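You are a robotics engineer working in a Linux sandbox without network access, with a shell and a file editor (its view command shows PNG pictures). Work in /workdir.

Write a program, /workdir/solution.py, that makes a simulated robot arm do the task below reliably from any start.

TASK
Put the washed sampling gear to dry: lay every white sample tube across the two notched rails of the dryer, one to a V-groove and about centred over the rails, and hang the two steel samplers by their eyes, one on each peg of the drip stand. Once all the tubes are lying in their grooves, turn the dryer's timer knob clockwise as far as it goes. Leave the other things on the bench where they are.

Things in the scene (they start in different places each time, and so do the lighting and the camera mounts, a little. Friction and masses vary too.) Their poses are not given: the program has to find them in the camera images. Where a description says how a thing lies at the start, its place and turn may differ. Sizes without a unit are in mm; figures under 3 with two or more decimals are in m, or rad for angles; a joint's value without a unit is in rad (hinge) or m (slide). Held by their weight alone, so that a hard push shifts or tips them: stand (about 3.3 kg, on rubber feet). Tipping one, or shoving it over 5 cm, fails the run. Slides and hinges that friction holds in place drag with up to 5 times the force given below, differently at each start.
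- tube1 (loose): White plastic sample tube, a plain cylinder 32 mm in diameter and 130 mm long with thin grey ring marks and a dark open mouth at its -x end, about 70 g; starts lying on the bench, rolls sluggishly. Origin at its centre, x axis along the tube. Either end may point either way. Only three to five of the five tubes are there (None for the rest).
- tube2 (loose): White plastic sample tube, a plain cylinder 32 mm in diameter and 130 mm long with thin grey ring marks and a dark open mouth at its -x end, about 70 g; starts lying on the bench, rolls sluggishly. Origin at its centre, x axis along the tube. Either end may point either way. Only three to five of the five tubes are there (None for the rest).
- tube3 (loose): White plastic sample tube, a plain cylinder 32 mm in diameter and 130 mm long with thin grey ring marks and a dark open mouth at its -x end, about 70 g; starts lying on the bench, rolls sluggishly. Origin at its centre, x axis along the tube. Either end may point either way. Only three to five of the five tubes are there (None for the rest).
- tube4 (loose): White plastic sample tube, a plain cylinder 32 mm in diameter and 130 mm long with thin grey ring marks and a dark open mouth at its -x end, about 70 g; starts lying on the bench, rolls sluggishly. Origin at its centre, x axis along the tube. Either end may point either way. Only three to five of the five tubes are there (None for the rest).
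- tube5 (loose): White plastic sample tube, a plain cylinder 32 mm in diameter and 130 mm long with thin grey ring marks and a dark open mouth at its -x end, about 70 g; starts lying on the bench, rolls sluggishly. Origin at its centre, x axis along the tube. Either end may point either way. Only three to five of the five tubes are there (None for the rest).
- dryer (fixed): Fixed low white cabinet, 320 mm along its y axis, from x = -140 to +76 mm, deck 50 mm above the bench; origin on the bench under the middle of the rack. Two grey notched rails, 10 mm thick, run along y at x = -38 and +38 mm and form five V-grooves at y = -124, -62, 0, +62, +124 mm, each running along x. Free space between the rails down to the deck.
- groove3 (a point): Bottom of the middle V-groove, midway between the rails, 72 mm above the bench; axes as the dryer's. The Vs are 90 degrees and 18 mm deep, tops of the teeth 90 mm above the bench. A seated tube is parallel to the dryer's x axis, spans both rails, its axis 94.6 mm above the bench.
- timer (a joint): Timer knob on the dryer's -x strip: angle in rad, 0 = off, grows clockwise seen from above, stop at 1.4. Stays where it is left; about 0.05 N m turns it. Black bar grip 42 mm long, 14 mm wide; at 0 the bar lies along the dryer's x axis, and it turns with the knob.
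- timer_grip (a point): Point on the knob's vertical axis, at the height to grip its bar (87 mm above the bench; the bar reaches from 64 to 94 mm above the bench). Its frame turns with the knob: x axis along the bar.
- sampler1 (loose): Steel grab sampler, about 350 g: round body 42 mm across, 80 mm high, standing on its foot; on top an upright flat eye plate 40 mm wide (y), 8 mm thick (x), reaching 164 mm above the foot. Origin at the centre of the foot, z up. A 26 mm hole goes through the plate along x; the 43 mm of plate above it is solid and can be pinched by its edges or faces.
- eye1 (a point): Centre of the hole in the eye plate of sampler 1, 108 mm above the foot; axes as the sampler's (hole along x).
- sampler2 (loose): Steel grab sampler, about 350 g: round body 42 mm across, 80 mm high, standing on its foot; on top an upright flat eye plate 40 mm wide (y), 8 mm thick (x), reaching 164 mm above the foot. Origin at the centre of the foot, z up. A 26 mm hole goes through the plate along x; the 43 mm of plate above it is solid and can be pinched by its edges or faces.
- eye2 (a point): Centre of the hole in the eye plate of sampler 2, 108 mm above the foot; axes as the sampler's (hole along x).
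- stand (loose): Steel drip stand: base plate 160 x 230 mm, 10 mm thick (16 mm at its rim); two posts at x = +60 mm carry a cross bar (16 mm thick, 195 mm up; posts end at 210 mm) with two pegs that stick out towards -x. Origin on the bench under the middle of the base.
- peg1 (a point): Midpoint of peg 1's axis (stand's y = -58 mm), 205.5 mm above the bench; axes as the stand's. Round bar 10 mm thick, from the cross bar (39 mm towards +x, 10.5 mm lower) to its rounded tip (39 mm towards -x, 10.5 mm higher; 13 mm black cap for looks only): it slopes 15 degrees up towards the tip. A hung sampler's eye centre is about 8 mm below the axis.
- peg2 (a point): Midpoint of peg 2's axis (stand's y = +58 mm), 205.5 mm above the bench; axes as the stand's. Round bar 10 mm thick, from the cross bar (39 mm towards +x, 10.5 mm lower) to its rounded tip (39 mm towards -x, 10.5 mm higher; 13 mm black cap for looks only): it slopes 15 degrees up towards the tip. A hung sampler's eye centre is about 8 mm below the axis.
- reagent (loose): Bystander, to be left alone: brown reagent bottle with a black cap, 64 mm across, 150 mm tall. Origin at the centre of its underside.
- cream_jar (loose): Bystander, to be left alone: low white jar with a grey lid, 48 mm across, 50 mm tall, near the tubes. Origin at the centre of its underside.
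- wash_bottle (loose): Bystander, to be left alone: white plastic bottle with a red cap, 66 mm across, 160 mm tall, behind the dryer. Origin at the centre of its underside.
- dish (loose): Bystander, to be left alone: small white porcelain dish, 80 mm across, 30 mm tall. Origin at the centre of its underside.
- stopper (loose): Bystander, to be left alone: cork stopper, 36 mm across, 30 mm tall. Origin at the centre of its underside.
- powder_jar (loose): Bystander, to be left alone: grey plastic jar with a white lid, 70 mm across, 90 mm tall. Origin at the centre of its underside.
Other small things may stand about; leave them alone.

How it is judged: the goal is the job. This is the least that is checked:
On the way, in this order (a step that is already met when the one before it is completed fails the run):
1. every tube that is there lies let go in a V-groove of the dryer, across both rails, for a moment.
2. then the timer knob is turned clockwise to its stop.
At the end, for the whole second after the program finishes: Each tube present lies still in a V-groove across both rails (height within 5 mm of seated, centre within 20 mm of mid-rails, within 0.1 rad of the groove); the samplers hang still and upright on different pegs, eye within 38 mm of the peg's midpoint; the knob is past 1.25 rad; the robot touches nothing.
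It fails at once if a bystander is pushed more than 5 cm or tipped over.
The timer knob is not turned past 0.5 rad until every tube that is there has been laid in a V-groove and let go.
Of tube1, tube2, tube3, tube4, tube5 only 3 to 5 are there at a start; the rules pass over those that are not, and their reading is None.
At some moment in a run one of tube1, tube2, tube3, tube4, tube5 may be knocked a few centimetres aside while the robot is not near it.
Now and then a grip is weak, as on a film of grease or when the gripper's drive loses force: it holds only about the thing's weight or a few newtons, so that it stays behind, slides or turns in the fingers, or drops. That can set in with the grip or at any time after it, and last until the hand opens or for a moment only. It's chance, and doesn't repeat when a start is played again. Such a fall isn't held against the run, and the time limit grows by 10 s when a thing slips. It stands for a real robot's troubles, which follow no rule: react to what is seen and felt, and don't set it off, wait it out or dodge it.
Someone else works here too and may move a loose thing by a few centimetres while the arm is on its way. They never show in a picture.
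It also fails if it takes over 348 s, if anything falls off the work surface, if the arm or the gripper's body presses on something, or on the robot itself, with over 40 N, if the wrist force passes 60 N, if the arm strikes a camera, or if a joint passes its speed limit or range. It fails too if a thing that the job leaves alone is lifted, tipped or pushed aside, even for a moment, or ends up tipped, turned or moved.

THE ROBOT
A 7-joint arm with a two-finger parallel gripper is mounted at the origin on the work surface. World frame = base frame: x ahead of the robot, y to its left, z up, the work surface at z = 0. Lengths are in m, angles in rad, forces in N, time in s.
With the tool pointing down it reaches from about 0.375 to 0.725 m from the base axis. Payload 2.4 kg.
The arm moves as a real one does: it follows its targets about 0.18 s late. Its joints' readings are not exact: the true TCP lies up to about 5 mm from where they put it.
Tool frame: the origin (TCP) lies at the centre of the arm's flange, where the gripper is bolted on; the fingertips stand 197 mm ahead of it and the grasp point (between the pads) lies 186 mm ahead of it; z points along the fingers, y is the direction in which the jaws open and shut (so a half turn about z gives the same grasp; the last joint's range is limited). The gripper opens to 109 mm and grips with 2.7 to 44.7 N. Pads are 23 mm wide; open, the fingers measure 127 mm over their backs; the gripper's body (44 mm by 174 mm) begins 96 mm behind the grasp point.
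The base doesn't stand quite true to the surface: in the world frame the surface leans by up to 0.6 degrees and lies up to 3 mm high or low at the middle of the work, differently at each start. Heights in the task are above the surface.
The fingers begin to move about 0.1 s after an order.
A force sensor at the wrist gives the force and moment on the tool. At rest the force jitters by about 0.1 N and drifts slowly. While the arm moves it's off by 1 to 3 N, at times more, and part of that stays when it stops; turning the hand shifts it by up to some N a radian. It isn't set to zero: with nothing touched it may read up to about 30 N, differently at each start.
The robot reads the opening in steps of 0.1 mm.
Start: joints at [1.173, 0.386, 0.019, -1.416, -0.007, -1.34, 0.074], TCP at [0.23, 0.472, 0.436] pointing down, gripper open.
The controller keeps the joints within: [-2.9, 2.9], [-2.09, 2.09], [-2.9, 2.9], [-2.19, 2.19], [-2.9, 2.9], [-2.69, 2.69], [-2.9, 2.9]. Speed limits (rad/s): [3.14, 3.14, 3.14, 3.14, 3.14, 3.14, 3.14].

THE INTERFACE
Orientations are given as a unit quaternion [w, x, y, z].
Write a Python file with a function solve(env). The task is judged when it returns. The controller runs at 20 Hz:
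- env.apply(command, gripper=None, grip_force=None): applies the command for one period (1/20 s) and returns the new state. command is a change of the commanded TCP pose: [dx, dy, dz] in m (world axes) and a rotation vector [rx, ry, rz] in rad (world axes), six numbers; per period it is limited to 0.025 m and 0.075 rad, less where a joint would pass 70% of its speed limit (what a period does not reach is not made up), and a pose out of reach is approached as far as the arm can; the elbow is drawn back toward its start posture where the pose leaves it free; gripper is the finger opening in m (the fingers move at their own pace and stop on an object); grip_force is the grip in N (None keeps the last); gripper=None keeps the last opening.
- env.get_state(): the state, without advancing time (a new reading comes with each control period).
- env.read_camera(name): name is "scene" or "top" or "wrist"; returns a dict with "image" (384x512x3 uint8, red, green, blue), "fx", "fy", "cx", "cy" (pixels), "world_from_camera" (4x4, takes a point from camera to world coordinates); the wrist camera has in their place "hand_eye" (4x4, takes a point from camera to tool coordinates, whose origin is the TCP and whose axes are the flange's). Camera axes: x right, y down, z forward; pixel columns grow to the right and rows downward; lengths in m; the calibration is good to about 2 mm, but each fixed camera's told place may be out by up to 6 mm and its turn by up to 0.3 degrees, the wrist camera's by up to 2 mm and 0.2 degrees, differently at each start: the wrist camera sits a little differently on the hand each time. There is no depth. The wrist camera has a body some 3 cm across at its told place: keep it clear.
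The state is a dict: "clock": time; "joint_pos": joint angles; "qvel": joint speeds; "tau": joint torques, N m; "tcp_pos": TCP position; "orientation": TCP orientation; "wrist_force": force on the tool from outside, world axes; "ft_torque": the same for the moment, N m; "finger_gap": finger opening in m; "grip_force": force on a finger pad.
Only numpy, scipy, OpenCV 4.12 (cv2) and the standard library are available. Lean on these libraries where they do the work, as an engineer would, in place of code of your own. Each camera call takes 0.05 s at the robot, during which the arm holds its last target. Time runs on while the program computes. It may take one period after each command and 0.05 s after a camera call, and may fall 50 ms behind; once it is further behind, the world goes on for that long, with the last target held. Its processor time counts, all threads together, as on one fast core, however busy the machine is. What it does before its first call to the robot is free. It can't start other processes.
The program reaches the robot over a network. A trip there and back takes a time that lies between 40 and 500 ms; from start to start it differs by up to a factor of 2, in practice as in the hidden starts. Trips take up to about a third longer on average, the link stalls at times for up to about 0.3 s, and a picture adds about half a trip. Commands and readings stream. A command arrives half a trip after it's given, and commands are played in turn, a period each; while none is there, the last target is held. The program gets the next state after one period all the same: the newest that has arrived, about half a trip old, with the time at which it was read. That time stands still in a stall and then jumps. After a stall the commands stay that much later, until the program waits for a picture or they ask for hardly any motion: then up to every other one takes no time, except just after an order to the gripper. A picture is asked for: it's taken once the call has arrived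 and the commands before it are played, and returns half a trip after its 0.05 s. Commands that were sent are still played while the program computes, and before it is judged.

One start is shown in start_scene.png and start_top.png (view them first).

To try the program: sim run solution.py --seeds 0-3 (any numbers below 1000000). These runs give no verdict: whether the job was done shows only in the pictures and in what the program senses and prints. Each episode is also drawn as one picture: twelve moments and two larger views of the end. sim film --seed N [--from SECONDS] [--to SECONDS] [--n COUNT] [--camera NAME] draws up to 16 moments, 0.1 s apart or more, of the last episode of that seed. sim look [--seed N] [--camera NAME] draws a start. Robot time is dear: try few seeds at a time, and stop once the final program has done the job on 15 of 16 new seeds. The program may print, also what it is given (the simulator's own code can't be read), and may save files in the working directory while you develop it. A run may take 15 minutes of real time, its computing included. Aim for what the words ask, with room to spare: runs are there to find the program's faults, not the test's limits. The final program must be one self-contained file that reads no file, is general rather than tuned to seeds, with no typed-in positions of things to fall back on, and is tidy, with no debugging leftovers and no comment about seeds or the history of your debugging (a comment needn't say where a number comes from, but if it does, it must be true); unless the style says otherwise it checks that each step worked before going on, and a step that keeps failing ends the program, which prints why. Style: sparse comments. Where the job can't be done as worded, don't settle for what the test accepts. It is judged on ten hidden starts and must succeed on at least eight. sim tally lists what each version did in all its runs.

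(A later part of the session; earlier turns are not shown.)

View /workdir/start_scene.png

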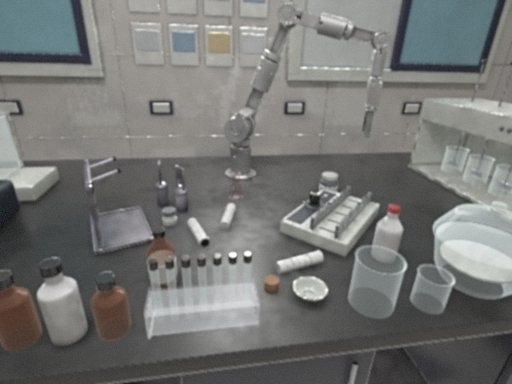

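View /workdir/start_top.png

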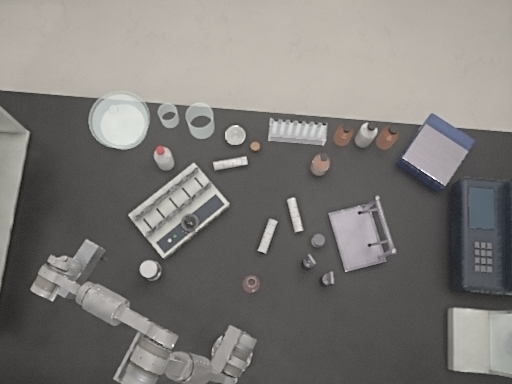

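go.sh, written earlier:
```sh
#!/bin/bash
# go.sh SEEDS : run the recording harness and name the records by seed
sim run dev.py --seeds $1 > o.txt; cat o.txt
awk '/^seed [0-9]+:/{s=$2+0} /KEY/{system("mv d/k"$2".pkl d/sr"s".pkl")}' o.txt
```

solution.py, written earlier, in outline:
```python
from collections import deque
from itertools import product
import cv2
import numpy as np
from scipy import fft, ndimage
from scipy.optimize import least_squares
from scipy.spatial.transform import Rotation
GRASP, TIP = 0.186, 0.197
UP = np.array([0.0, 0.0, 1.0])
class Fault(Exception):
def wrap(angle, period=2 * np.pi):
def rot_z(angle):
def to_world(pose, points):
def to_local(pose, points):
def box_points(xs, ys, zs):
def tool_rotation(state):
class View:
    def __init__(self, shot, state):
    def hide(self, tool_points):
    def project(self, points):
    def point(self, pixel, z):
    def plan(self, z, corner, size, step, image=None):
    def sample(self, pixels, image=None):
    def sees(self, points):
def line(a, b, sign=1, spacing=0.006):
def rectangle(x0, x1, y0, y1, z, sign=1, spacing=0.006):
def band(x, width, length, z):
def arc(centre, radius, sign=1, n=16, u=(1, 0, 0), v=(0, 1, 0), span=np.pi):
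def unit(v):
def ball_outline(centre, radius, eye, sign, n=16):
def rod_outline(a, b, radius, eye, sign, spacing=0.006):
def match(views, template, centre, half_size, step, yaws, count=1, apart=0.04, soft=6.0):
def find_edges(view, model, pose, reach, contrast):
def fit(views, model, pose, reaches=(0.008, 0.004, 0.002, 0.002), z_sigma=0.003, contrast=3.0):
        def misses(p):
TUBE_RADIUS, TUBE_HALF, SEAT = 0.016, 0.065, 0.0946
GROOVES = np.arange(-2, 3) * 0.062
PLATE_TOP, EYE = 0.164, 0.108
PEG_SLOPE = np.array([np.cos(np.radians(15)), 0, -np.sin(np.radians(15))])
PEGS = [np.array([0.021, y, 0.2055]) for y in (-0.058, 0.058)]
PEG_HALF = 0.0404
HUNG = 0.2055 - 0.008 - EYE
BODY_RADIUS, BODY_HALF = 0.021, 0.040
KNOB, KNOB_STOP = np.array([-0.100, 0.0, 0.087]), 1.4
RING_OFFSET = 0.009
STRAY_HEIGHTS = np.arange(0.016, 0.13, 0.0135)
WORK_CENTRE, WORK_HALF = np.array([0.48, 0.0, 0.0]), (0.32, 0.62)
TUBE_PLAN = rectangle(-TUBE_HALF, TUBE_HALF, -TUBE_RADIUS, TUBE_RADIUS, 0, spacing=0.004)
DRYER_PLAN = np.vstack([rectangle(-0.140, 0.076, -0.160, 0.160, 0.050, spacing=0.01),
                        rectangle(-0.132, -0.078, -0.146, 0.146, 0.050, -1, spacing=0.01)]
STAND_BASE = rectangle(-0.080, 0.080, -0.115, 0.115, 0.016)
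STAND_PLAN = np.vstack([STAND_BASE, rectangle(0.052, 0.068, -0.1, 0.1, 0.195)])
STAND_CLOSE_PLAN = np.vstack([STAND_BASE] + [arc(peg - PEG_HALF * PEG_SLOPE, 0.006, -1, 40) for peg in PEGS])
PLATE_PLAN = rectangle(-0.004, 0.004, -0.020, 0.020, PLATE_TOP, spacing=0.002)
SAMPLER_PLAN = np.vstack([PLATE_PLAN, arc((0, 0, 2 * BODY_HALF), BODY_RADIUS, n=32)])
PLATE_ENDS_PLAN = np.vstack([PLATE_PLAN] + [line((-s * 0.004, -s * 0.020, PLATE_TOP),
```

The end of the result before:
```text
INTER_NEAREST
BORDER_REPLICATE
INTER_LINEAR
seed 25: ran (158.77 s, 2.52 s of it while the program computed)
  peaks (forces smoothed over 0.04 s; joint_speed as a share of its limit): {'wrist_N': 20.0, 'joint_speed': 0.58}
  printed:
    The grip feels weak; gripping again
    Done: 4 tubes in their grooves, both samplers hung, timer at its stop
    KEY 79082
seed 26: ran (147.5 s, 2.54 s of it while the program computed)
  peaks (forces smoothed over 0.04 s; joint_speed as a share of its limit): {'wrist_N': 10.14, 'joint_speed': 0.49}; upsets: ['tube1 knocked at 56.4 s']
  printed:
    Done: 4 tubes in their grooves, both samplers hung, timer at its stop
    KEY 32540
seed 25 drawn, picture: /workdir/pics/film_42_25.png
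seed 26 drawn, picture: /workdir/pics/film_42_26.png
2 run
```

```bash
cd /workdir && python3 -c "
import pickle,numpy as np
for s in (25,26):
    p,l=pickle.load(open(f'd/sr{s}.pkl','rb'))
    i=[k for k,(c,kw,st) in enumerate(l) if kw.get('gripper')==0.024][-1]
    print([ (round(l[k][2]['ft_torque'][2],2),round(l[k][2]['finger_gap']*1000,1)) for k in range(i-30,i+16,2)])
"
```

View /workdir/pics/film_42_25.png

```text
[(np.float64(0.25), 14.0), (np.float64(0.24), 14.0), (np.float64(0.26), 14.0), (np.float64(0.26), 14.0), (np.float64(0.25), 14.0), (np.float64(0.27), 14.0), (np.float64(0.27), 14.0), (np.float64(0.28), 14.0), (np.float64(0.27), 14.0), (np.float64(0.53), 14.1), (np.float64(0.75), 14.5), (np.float64(0.78), 14.6), (np.float64(0.79), 14.8), (np.float64(0.81), 14.8), (np.float64(0.81), 14.8), (np.float64(0.81), 14.8), (np.float64(0.81), 14.8), (np.float64(0.81), 14.8), (np.float64(0.09), 22.1), (np.float64(0.1), 23.5), (np.float64(0.09), 24.0), (np.float64(0.08), 24.0), (np.float64(0.09), 24.0)]
[(np.float64(0.35), 14.0), (np.float64(0.35), 14.0), (np.float64(0.35), 14.0), (np.float64(0.33), 14.0), (np.float64(0.32), 14.0), (np.float64(0.31), 14.0), (np.float64(0.31), 14.0), (np.float64(0.48), 14.0), (np.float64(0.71), 14.2), (np.float64(0.74), 14.5), (np.float64(0.74), 14.5), (np.float64(0.82), 14.8), (np.float64(0.78), 14.9), (np.float64(0.81), 14.9), (np.float64(0.8), 14.9), (np.float64(0.8), 14.9), (np.float64(0.79), 14.9), (np.float64(0.8), 14.9), (np.float64(0.8), 14.9), (np.float64(0.06), 18.0), (np.float64(0.12), 23.2), (np.float64(0.12), 23.9), (np.float64(0.12), 24.0)]
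```

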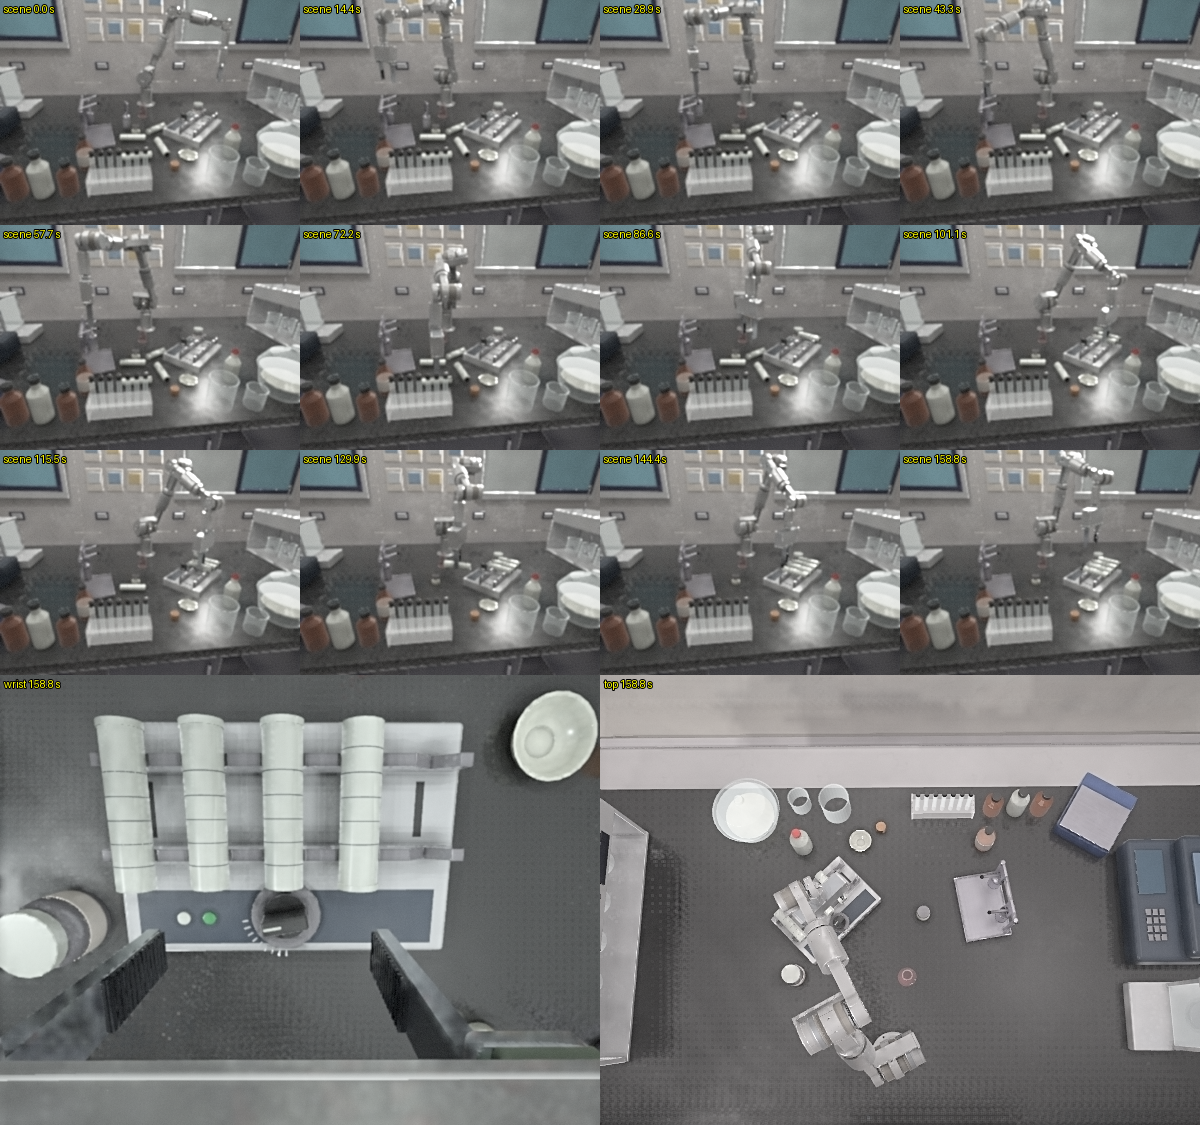

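```bash
cd /workdir && sim run solution.py --seeds 100-103; sim tally | tail -2
```

```text
seed 100: ran (203.43 s, 2.7 s of it while the program computed)
  peaks (forces smoothed over 0.04 s; joint_speed as a share of its limit): {'wrist_N': 8.66, 'joint_speed': 0.47}; upsets: ['tube5 knocked at 8.1 s']
  printed:
    hanging the samplers: it slipped out of the fingers; trying again
    Done: 5 tubes in their grooves, both samplers hung, timer at its stop
seed 101: ran (147.68 s, 1.95 s of it while the program computed)
  peaks (forces smoothed over 0.04 s; joint_speed as a share of its limit): {'wrist_N': 9.87, 'joint_speed': 0.49}; upsets: ['tube1 knocked at 30.5 s']
  printed:
    Done: 4 tubes in their grooves, both samplers hung, timer at its stop
seed 102: ran (175.45 s, 2.08 s of it while the program computed)
  peaks (forces smoothed over 0.04 s; joint_speed as a share of its limit): {'wrist_N': 14.03, 'joint_speed': 0.64}; upsets: ['tube1 was moved 26 mm at 3.9 s', 'tube3 knocked at 10.8 s']
  printed:
    Done: 5 tubes in their grooves, both samplers hung, timer at its stop
seed 103: ran (151.97 s, 2.17 s of it while the program computed)
  peaks (forces smoothed over 0.04 s; joint_speed as a share of its limit): {'wrist_N': 10.47, 'joint_speed': 0.5}; upsets: ['tube3 knocked at 23.4 s', 'tube1 was moved 18 mm at 62.9 s']
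  printed:
    Done: 4 tubes in their grooves, both samplers hung, timer at its stop
seed 100 drawn, picture: /workdir/pics/film_46_100.png
seed 101 drawn, picture: /workdir/pics/film_46_101.png
seed 102 drawn, picture: /workdir/pics/film_46_102.png
seed 103 drawn, picture: /workdir/pics/film_46_103.png
4 run
version 6, dev.py: 25 runs, on seeds 0-9,13-14,18-26; peak wrist force 61 N, highest fall 207 mm, largest shift of a thing to be left alone 12 mm
version 7, solution.py as it stands: 4 runs, on seeds 100-103; peak wrist force 14 N, highest fall 2 mm, largest shift of a thing to be left alone 1 mm
```

```bash
cd /workdir && cat > ends.py <<'E'
import sys,glob,cv2,numpy as np
rows=[]
for s in sys.argv[1:]:
    f=sorted(glob.glob(f'pics/film_*_{s}.png'))[-1]; im=cv2.imread(f)
    last=cv2.resize(im[450:675,900:1200][70:180,50:270],(600,300),interpolation=cv2.INTER_CUBIC)
    r=np.hstack([cv2.resize(im[675:,:600],(400,300),interpolation=cv2.INTER_AREA),cv2.resize(im[765:1065,720:1120],(400,300)),last])
    cv2.putText(r,s,(5,290),0,0.9,(0,255,255),2); rows.append(r)
cv2.imwrite('a.png',np.vstack(rows))
E
python3 ends.py 100 101 102 103
```

View /workdir/a.png

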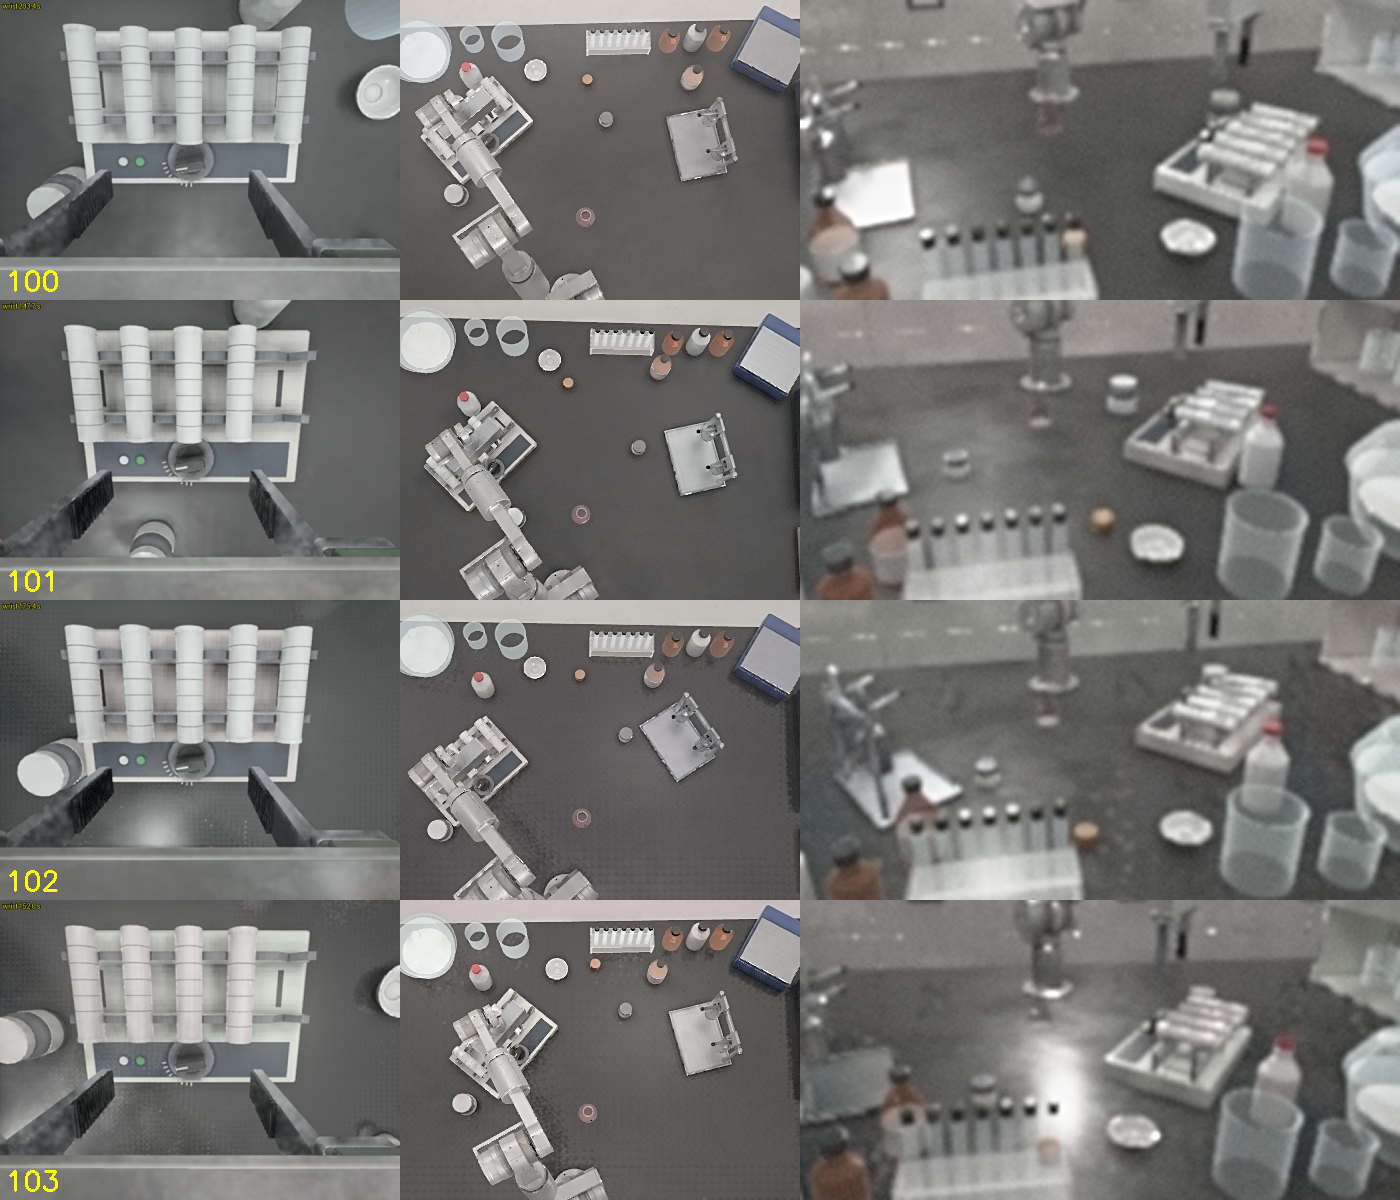

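```bash
cd /workdir && sim run solution.py --seeds 104-107; sim tally | tail -1; python3 ends.py 104 105 106 107
```

View /workdir/a.png

```text
seed 104: ran (217.68 s, 4.24 s of it while the program computed)
  peaks (forces smoothed over 0.04 s; joint_speed as a share of its limit): {'wrist_N': 6.79, 'joint_speed': 0.5}; upsets: ['tube1 knocked at 29.1 s']
  printed:
    laying the tubes: there was no room for a grip; trying again
    laying the tubes: there was no room for a grip; trying again
    laying the tubes: there was no room for a grip; trying again
    laying the tubes: there was no room for a grip; trying again
    laying the tubes: there was no room for a grip; trying again
    laying the tubes: there was no room for a grip; trying again
    laying the tubes: there was no room for a grip; trying again
    Stopped: laying the tubes keeps failing: there was no room for a grip
seed 105: ran (183.08 s, 4.42 s of it while the program computed)
  peaks (forces smoothed over 0.04 s; joint_speed as a share of its limit): {'wrist_N': 13.6, 'joint_speed': 0.59}; upsets: ['tube2 was moved 29 mm at 19.2 s', 'tube3 knocked at 29.2 s']
  printed:
    laying the tubes: there was no room for a grip; trying again
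    laying the tubes: there was no room for a grip; trying again
    laying the tubes: there was no room for a grip; trying again
    laying the tubes: there was no room for a grip; trying again
    laying the tubes: there was no room for a grip; trying again
    laying the tubes: there was no room for a grip; trying again
    laying the tubes: there was no room for a grip; trying again
    Stopped: laying the tubes keeps failing: there was no room for a grip
seed 106: ran (152.58 s, 2.0 s of it while the program computed)
  peaks (forces smoothed over 0.04 s; joint_speed as a share of its limit): {'wrist_N': 8.92, 'joint_speed': 0.46}; upsets: ['tube2 knocked at 45.1 s']
  printed:
    The grip feels weak; gripping again
    Done: 3 tubes in their grooves, both samplers hung, timer at its stop
seed 107: ran (148.74 s, 1.74 s of it while the program computed)
  peaks (forces smoothed over 0.04 s; joint_speed as a share of its limit): {'wrist_N': 26.25, 'joint_speed': 0.51}; upsets: ['tube3 knocked at 51.3 s']
  printed:
    Done: 3 tubes in their grooves, both samplers hung, timer at its stop
seed 104 drawn, picture: /workdir/pics/film_50_104.png
seed 105 drawn, picture: /workdir/pics/film_50_105.png
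seed 106 drawn, picture: /workdir/pics/film_50_106.png
seed 107 drawn, picture: /workdir/pics/film_50_107.png
4 run
version 7, solution.py as it stands: 8 runs, on seeds 100-107; peak wrist force 26 N, highest fall 2 mm, largest shift of a thing to be left alone 13 mm
```

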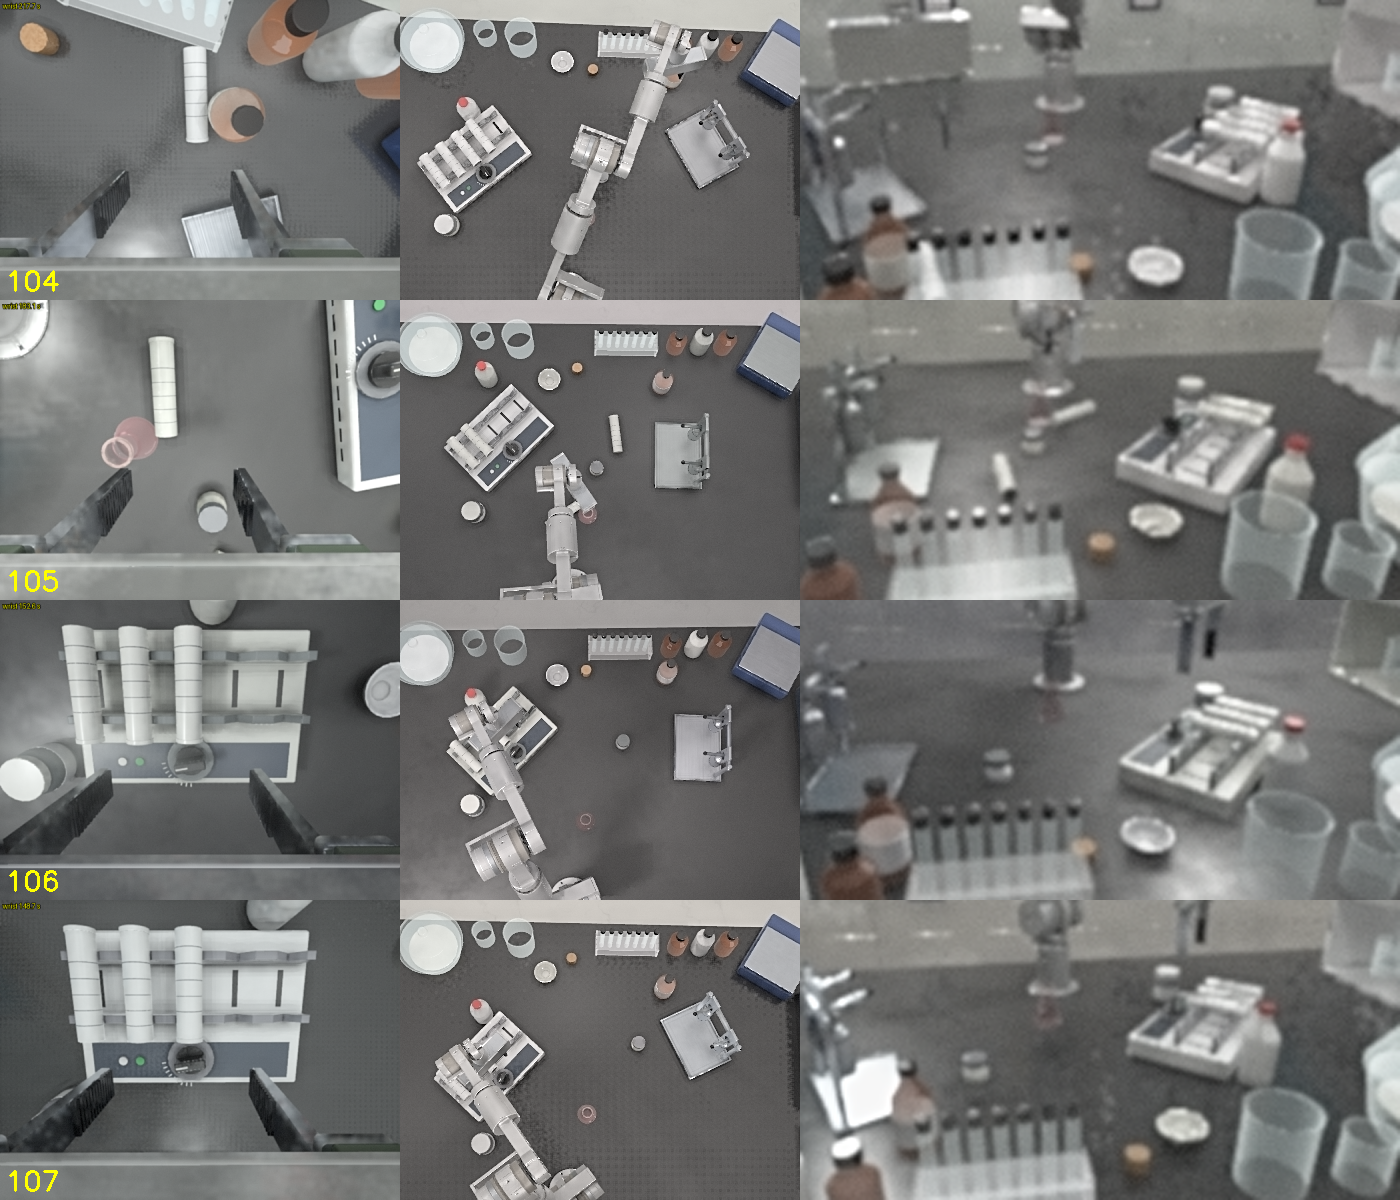

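```bash
cd /workdir && sim film --seed 105 --from 28 --to 34 --n 6 --camera top; sim film --seed 104 --from 28 --to 36 --n 6 --camera top; cat m.py show.py
```

```text
picture: /workdir/pics/part_0_105.png
picture: /workdir/pics/part_1_104.png
from show import *
from vision import *
def load(k): return [View(c,s) for n,c,s in pickle.load(open(f'd/s{k}.pkl','rb'))[0]]
if __name__=='__main__':
    V=load(0); ims=[]
    for i,z,c in ((4,.05,(.2,.1)),(12,.016,(.4,-.55))):
        im,ok=V[i].plan(z,c,(1000,1000),.0005,V[i].rgb); im[ok==0]//=2; ims.append(im)
    sheet(ims,'a.png',2)
    ims=[]
    for v in V[2:4]+load(1)[3:5]+load(12)[3:5]:
        im=v.rgb.copy(); im[cv2.morphologyEx(v.clear,cv2.MORPH_GRADIENT,np.ones((2,2)))>0]=(255,0,0); ims.append(im)
    sheet(ims,'b.png',3)
def draw(v,items,s=2):
    im=cv2.resize(v.rgb,None,fx=s,fy=s,interpolation=cv2.INTER_CUBIC)
    for model,pose in items:
        e=model(to_local(pose,v.eye))
        for p in v.project(to_world(pose,e[:,:3])):
            if abs(p).max()<2000: cv2.circle(im,tuple(np.int32(((p+.5)*s-.5)*16)),12,(255,0,0),-1,cv2.LINE_AA,4)
    return im
np.set_printoptions(suppress=True,precision=4,linewidth=200)
import pickle,cv2,numpy as np,sys
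def sheet(ims,f,cols=4,s=1):
    ims=[cv2.resize(i,None,fx=s,fy=s,interpolation=cv2.INTER_CUBIC) for i in ims]
    while len(ims)%cols: ims.append(ims[0]*0)
    cv2.imwrite(f,np.vstack([np.hstack(ims[i:i+cols]) for i in range(0,len(ims),cols)])[...,::-1])
```

View /workdir/pics/part_0_105.png

View /workdir/pics/part_1_104.png

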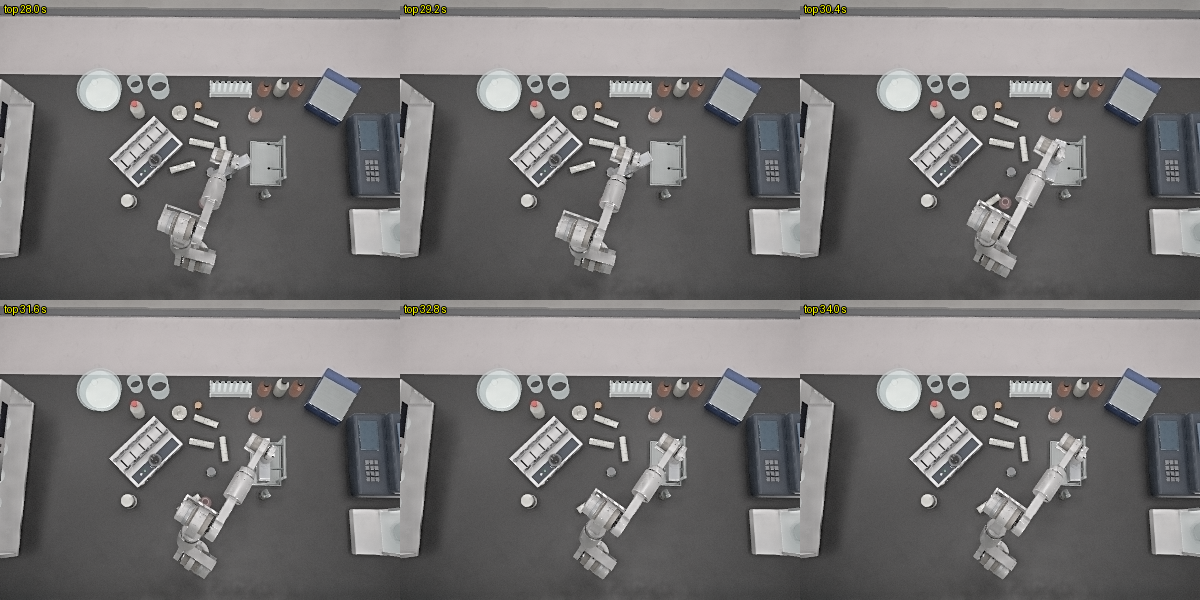

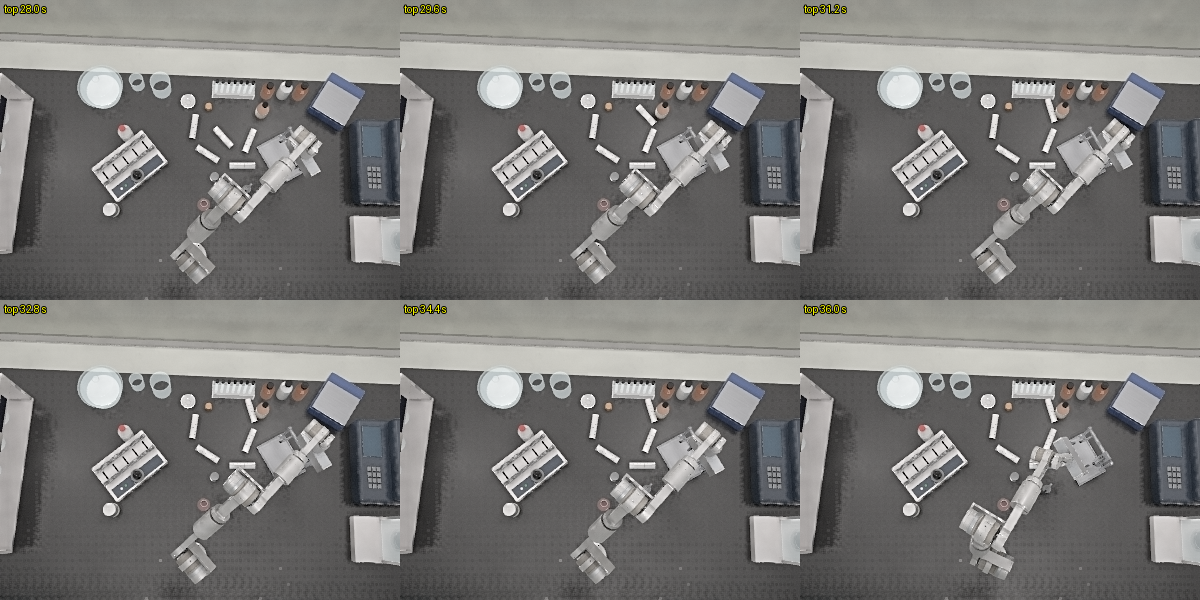

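```bash
cd /workdir && cat > hook.py <<'E'
def run(self):
    self.locate_dryer(); self.find_samplers(); self.survey()
    while self.arm.state['clock']<33: self.arm.step(self.arm.pose)
    self.survey()
    tubes=self.tubes_on_bench(self.top)
    t=max(tubes,key=lambda t:min(np.linalg.norm(t[:2]-f[:2]) for f in self.first_tubes))
    print('tube',t,'bottles',np.array(self.bottles))
    orig=self.plan_grip
    def pg(view,rod,*a):
        pickle.dump(dict(dryer=self.dryer,stand=self.stand,samplers=self.samplers,bottles=self.bottles,rod=rod,pose=self.arm.pose),open('/workdir/d/case%d.pkl'%int(np.hypot(*rod[:2])>0.5),'wb'))
        print('rod',rod,np.hypot(*rod[:2])); raise G['Fault']('end')
    self.plan_grip=pg
    self.lay_tube(t)
G['Job'].run=run
E
./go.sh 104-105; sim tally | tail -3
```

```text
seed 104: stopped at 0.00 s: the program stopped with an error, or used up its computing time (0.0 s)
  peaks (forces smoothed over 0.04 s; joint_speed as a share of its limit): {'wrist_N': 0.0, 'joint_speed': 0.0}
  printed:
    Traceback (most recent call last):
      File "/workdir/dev.py", line 5, in <module>
        if os.path.exists('/workdir/hook.py'): exec(open('/workdir/hook.py').read(),G)
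                                               ~~~~^^^^^^^^^^^^^^^^^^^^^^^^^^^^^^^^^^^
      File "<string>", line 14, in <module>
    NameError: name 'G' is not defined
seed 105: stopped at 0.00 s: the program stopped with an error, or used up its computing time (0.0 s)
  peaks (forces smoothed over 0.04 s; joint_speed as a share of its limit): {'wrist_N': 0.0, 'joint_speed': 0.0}
  printed:
    Traceback (most recent call last):
      File "/workdir/dev.py", line 5, in <module>
        if os.path.exists('/workdir/hook.py'): exec(open('/workdir/hook.py').read(),G)
                                               ~~~~^^^^^^^^^^^^^^^^^^^^^^^^^^^^^^^^^^^
      File "<string>", line 14, in <module>
    NameError: name 'G' is not defined
2 run
version 5, probe.py: 6 runs, on seeds 1,4,7,11-12,16; peak wrist force 3 N, highest fall 0 mm, largest shift of a thing to be left alone 0 mm
version 6, dev.py: 27 runs, on seeds 0-9,13-14,18-26,104-105; peak wrist force 61 N, highest fall 207 mm, largest shift of a thing to be left alone 12 mm
version 7, solution.py as it stands: 8 runs, on seeds 100-107; peak wrist force 26 N, highest fall 2 mm, largest shift of a thing to be left alone 13 mm
```

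```bash
cd /workdir && sed -i "s/G\['Fault'\]/Fault/; s/G\['Job'\]/Job/; 1i import pickle" hook.py && ./go.sh 104-105; sim tally | tail -3
```

```text
seed 104: ran (40.03 s, 0.79 s of it while the program computed)
  peaks (forces smoothed over 0.04 s; joint_speed as a share of its limit): {'wrist_N': 3.37, 'joint_speed': 0.43}; upsets: ['tube1 knocked at 29.1 s']
  printed:
    tube [ 0.752 -0.272  0.016  0.28 ] bottles [[ 0.8236 -0.3422  0.042   0.16  ]
     [ 0.8275 -0.5084  0.042   0.16  ]
     [ 0.7284 -0.3228  0.042   0.16  ]
     [ 0.5888  0.3675  0.042   0.16  ]
     [ 0.2396 -0.0445  0.042   0.16  ]]
    rod [ 0.7554 -0.2776  0.0115  0.3034] 0.8047657124434988
    Stopped: end
    KEY 63007
seed 105: ran (38.34 s, 0.82 s of it while the program computed)
  peaks (forces smoothed over 0.04 s; joint_speed as a share of its limit): {'wrist_N': 3.03, 'joint_speed': 0.59}; upsets: ['tube3 knocked at 29.2 s']
  printed:
    tube [0.26  0.044 0.016 2.17 ] bottles [[ 0.8456 -0.5067  0.042   0.16  ]
     [ 0.8416 -0.3396  0.042   0.16  ]
     [ 0.7452  0.3209  0.042   0.16  ]
     [ 0.7104 -0.2949  0.042   0.16  ]
     [ 0.2569 -0.0368  0.042   0.16  ]]
    rod [0.248  0.0343 0.0155 2.1879] 0.2503495496208676
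    Stopped: end
    KEY 16445
seed 104 drawn, picture: /workdir/pics/film_54_104.png
seed 105 drawn, picture: /workdir/pics/film_54_105.png
2 run
version 5, probe.py: 6 runs, on seeds 1,4,7,11-12,16; peak wrist force 3 N, highest fall 0 mm, largest shift of a thing to be left alone 0 mm
version 6, dev.py: 29 runs, on seeds 0-9,13-14,18-26,104-105; peak wrist force 61 N, highest fall 207 mm, largest shift of a thing to be left alone 12 mm
version 7, solution.py as it stands: 8 runs, on seeds 100-107; peak wrist force 26 N, highest fall 2 mm, largest shift of a thing to be left alone 13 mm
```

```bash
cd /workdir && cat > c1.py <<'E'
from show import *
from solution import *
np.set_printoptions(suppress=True,precision=3,linewidth=200)
ims=[]
for s,c in ((104,1),(105,0)):
    V=[View(sh,st) for n,sh,st in pickle.load(open(f'd/sr{s}.pkl','rb'))[0]]
    C=pickle.load(open(f'd/case{c}.pkl','rb')); rod=C['rod']; print(C['pose'],V[-1].eye,V[0].eye)
    print([to_local(rod,np.r_[b[:2],0]) for b in C['bottles']])
    ims.append(cv2.resize(V[-1].rgb,None,fx=1.5,fy=1.5,interpolation=cv2.INTER_CUBIC))
    top=[v for v in V if v.tool is None][-1]
    u=np.int32(top.project(rod[:3])); ims.append(cv2.resize(top.rgb[u[1]-36:u[1]+36,u[0]-48:u[0]+48],(768,576),interpolation=cv2.INTER_CUBIC))
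sheet(ims,'a.png',2)
E
python3 c1.py
```

View /workdir/a.png

View /workdir/start_scene.png

```text
[ 0.692 -0.287  0.195  0.279  0.     0.   ] [ 0.762 -0.282  0.361] [ 0.126 -0.032  1.959]
[array([ 0.046, -0.082, -0.011]), array([-0.   , -0.242, -0.011]), array([-0.039, -0.035, -0.011]), array([ 0.034,  0.665, -0.011]), array([-0.423,  0.377, -0.011])]
[ 0.32  -0.005  0.195  2.171  0.002  0.001] [0.293 0.059 0.361] [ 0.132 -0.029  1.993]
[array([-0.787, -0.174, -0.015]), array([-0.648, -0.268, -0.015]), array([-0.054, -0.571, -0.015]), array([-0.536, -0.187, -0.015]), array([-0.063,  0.034, -0.015])]
```

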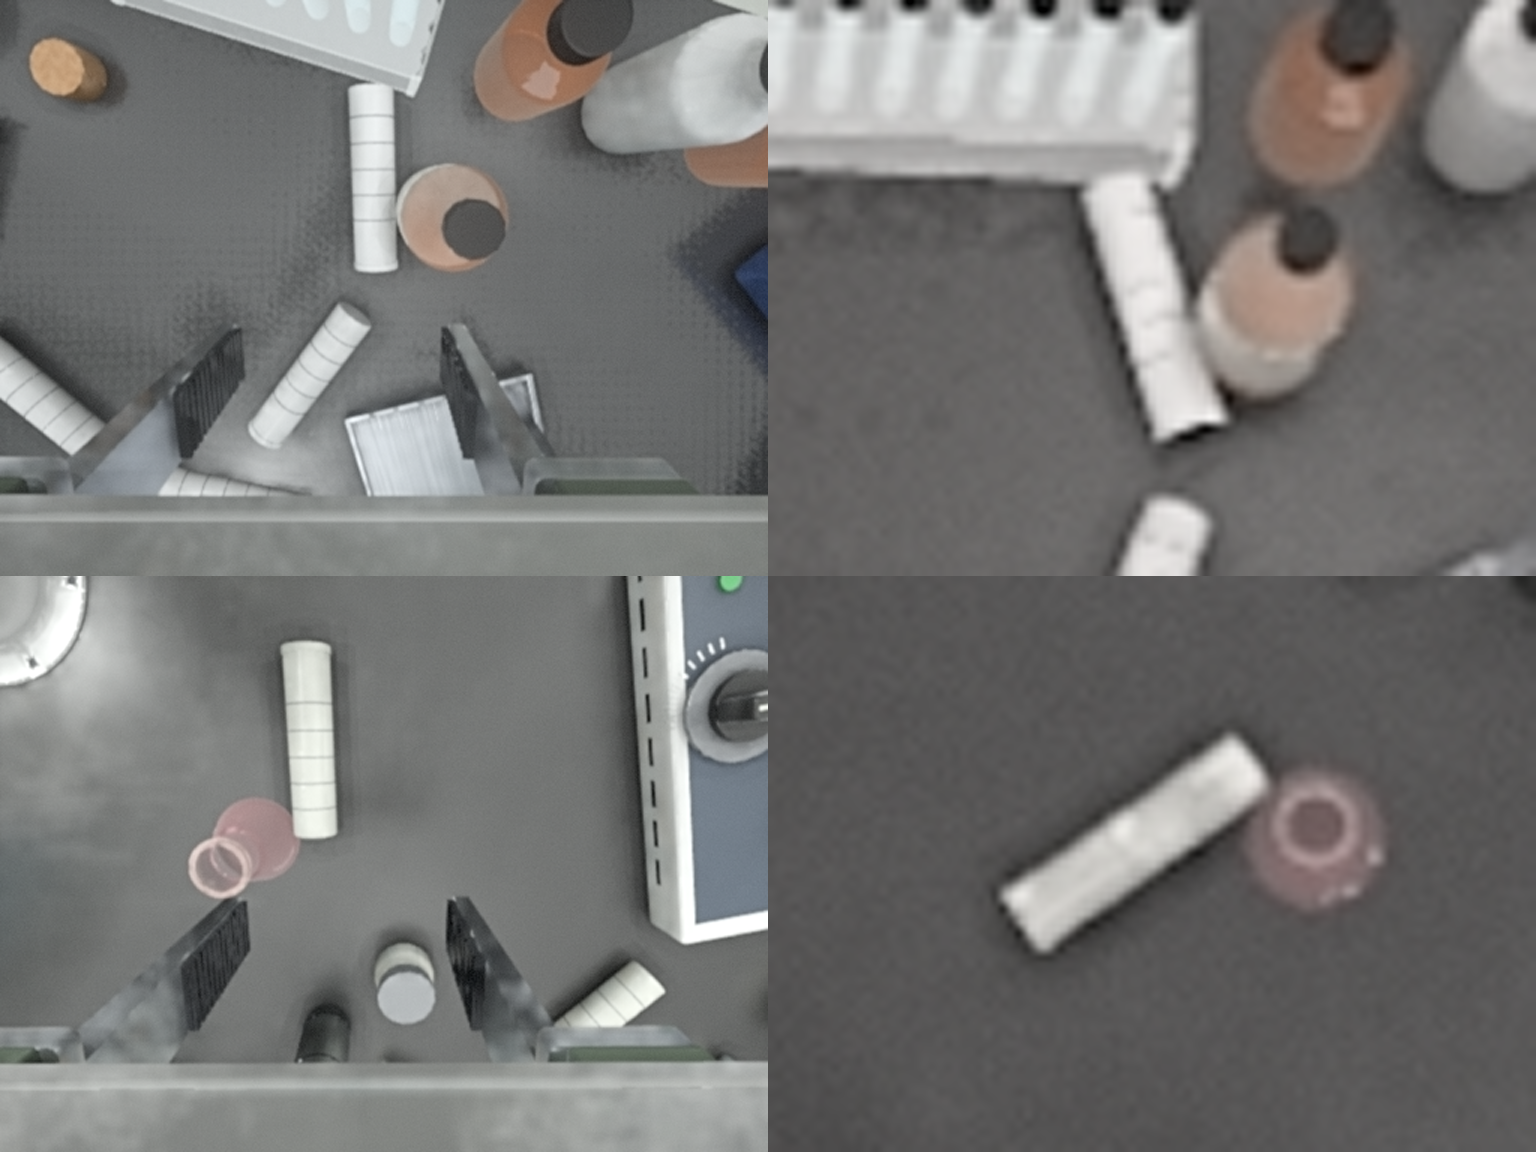

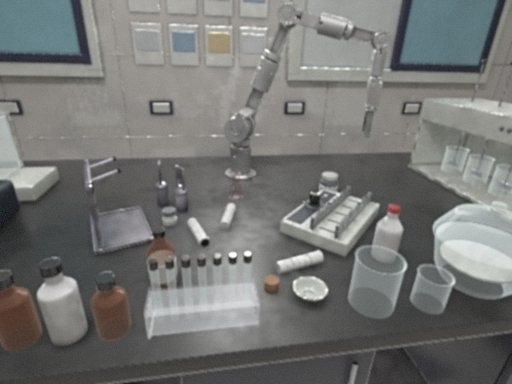

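```bash
cd /workdir && for s in 106 107; do sim film --seed $s --from 0 --to 148 --n 2 --camera top;  sim film --seed $s --from 0 --to 148 --n 16 --camera top; done; python3 -c "
import cv2,glob
for f in glob.glob('pics/part_*10[67].png'): print(f,cv2.imread(f).shape)"
```

```text
picture: /workdir/pics/part_2_106.png
picture: /workdir/pics/part_3_106.png
picture: /workdir/pics/part_4_107.png
picture: /workdir/pics/part_5_107.png
pics/part_3_106.png (900, 1200, 3)
pics/part_4_107.png (450, 1200, 3)
pics/part_2_106.png (450, 1200, 3)
pics/part_5_107.png (900, 1200, 3)
```

```bash
cd /workdir && python3 -c "
import cv2,numpy as np
r=[]
for f in ('pics/part_2_106.png','pics/part_4_107.png'):
    im=cv2.imread(f); a,b=im[100:360,110:450],im[100:360,710:1050]
    d=np.dstack([a.mean(2),a.mean(2),b.mean(2)]).astype(np.uint8)
    r.append(cv2.resize(np.hstack([a,d]),None,fx=2.2,fy=2.2,interpolation=cv2.INTER_CUBIC))
cv2.imwrite('a.png',np.vstack(r))"
```

View /workdir/a.png

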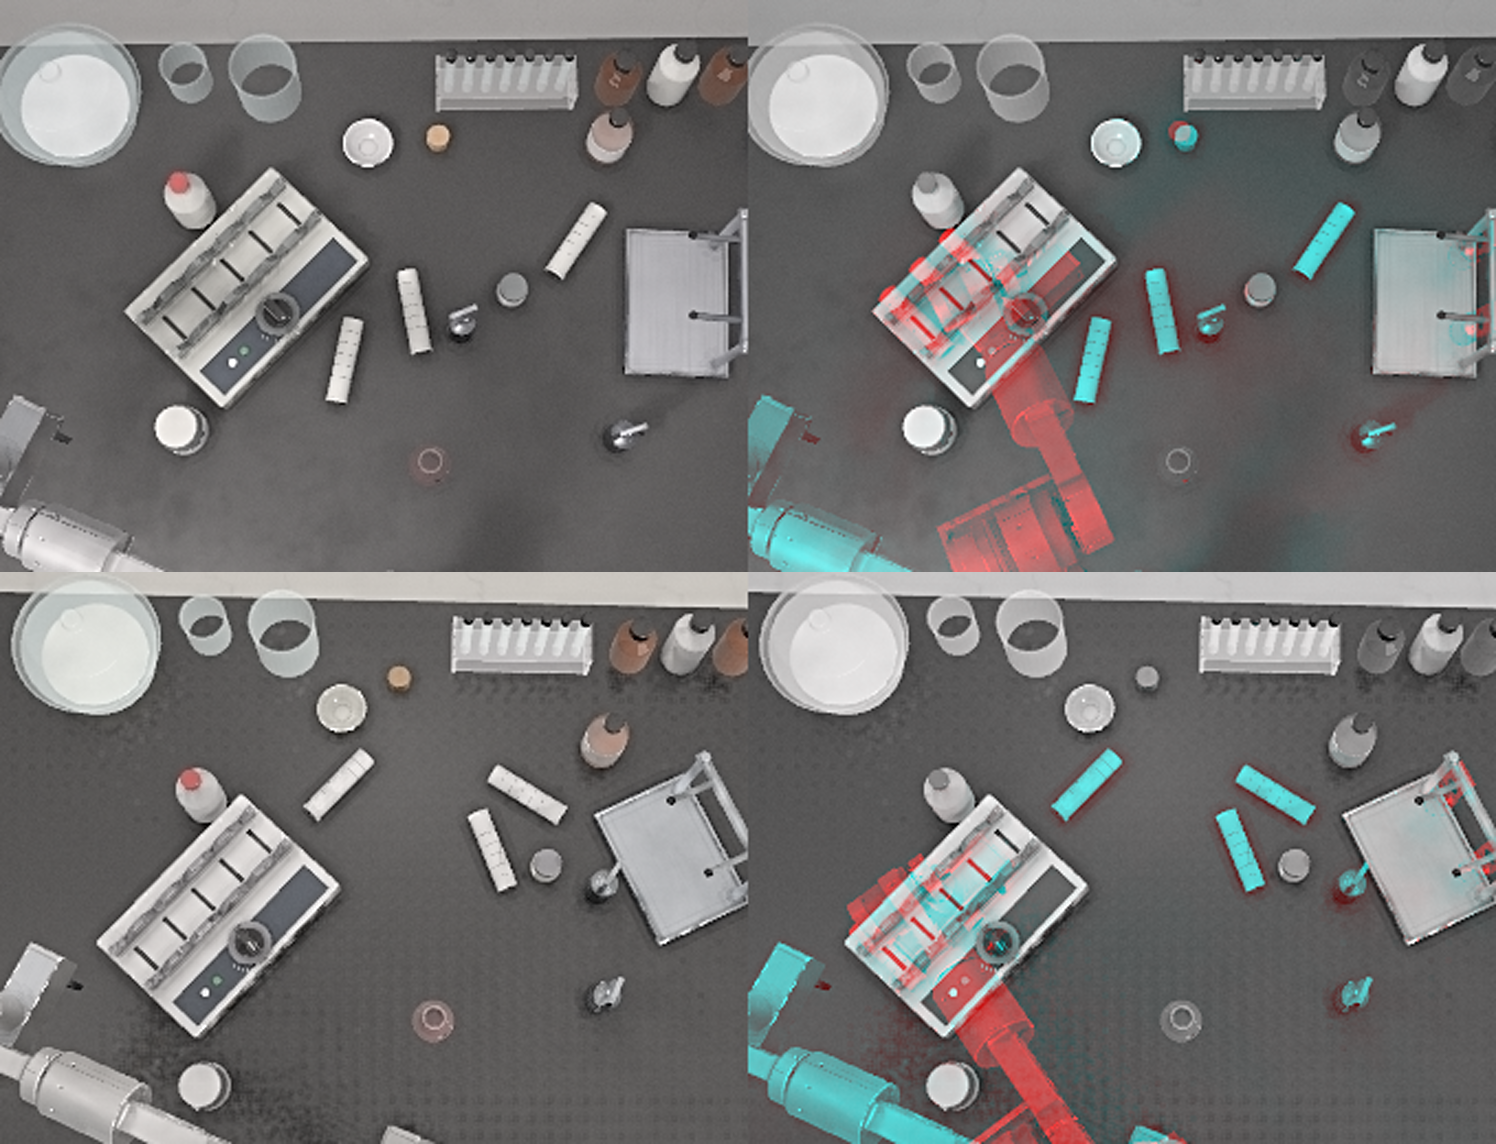

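```bash
cd /workdir && sim film --seed 106 --from 45 --to 47 --n 6 --camera top; sim film --seed 106 --from 0 --to 48 --n 2 --camera top; python3 -c "
import cv2,numpy as np
im=cv2.imread('pics/part_7_106.png'); a,b=im[100:360,110:450],im[100:360,710:1050]
d=np.dstack([a.mean(2),a.mean(2),b.mean(2)]).astype(np.uint8)
cv2.imwrite('a.png',np.vstack([cv2.imread('pics/part_6_106.png'),cv2.resize(np.hstack([b,d]),(1200,460),interpolation=cv2.INTER_CUBIC)]))"
```

View /workdir/a.png

```text
picture: /workdir/pics/part_6_106.png
picture: /workdir/pics/part_7_106.png
```

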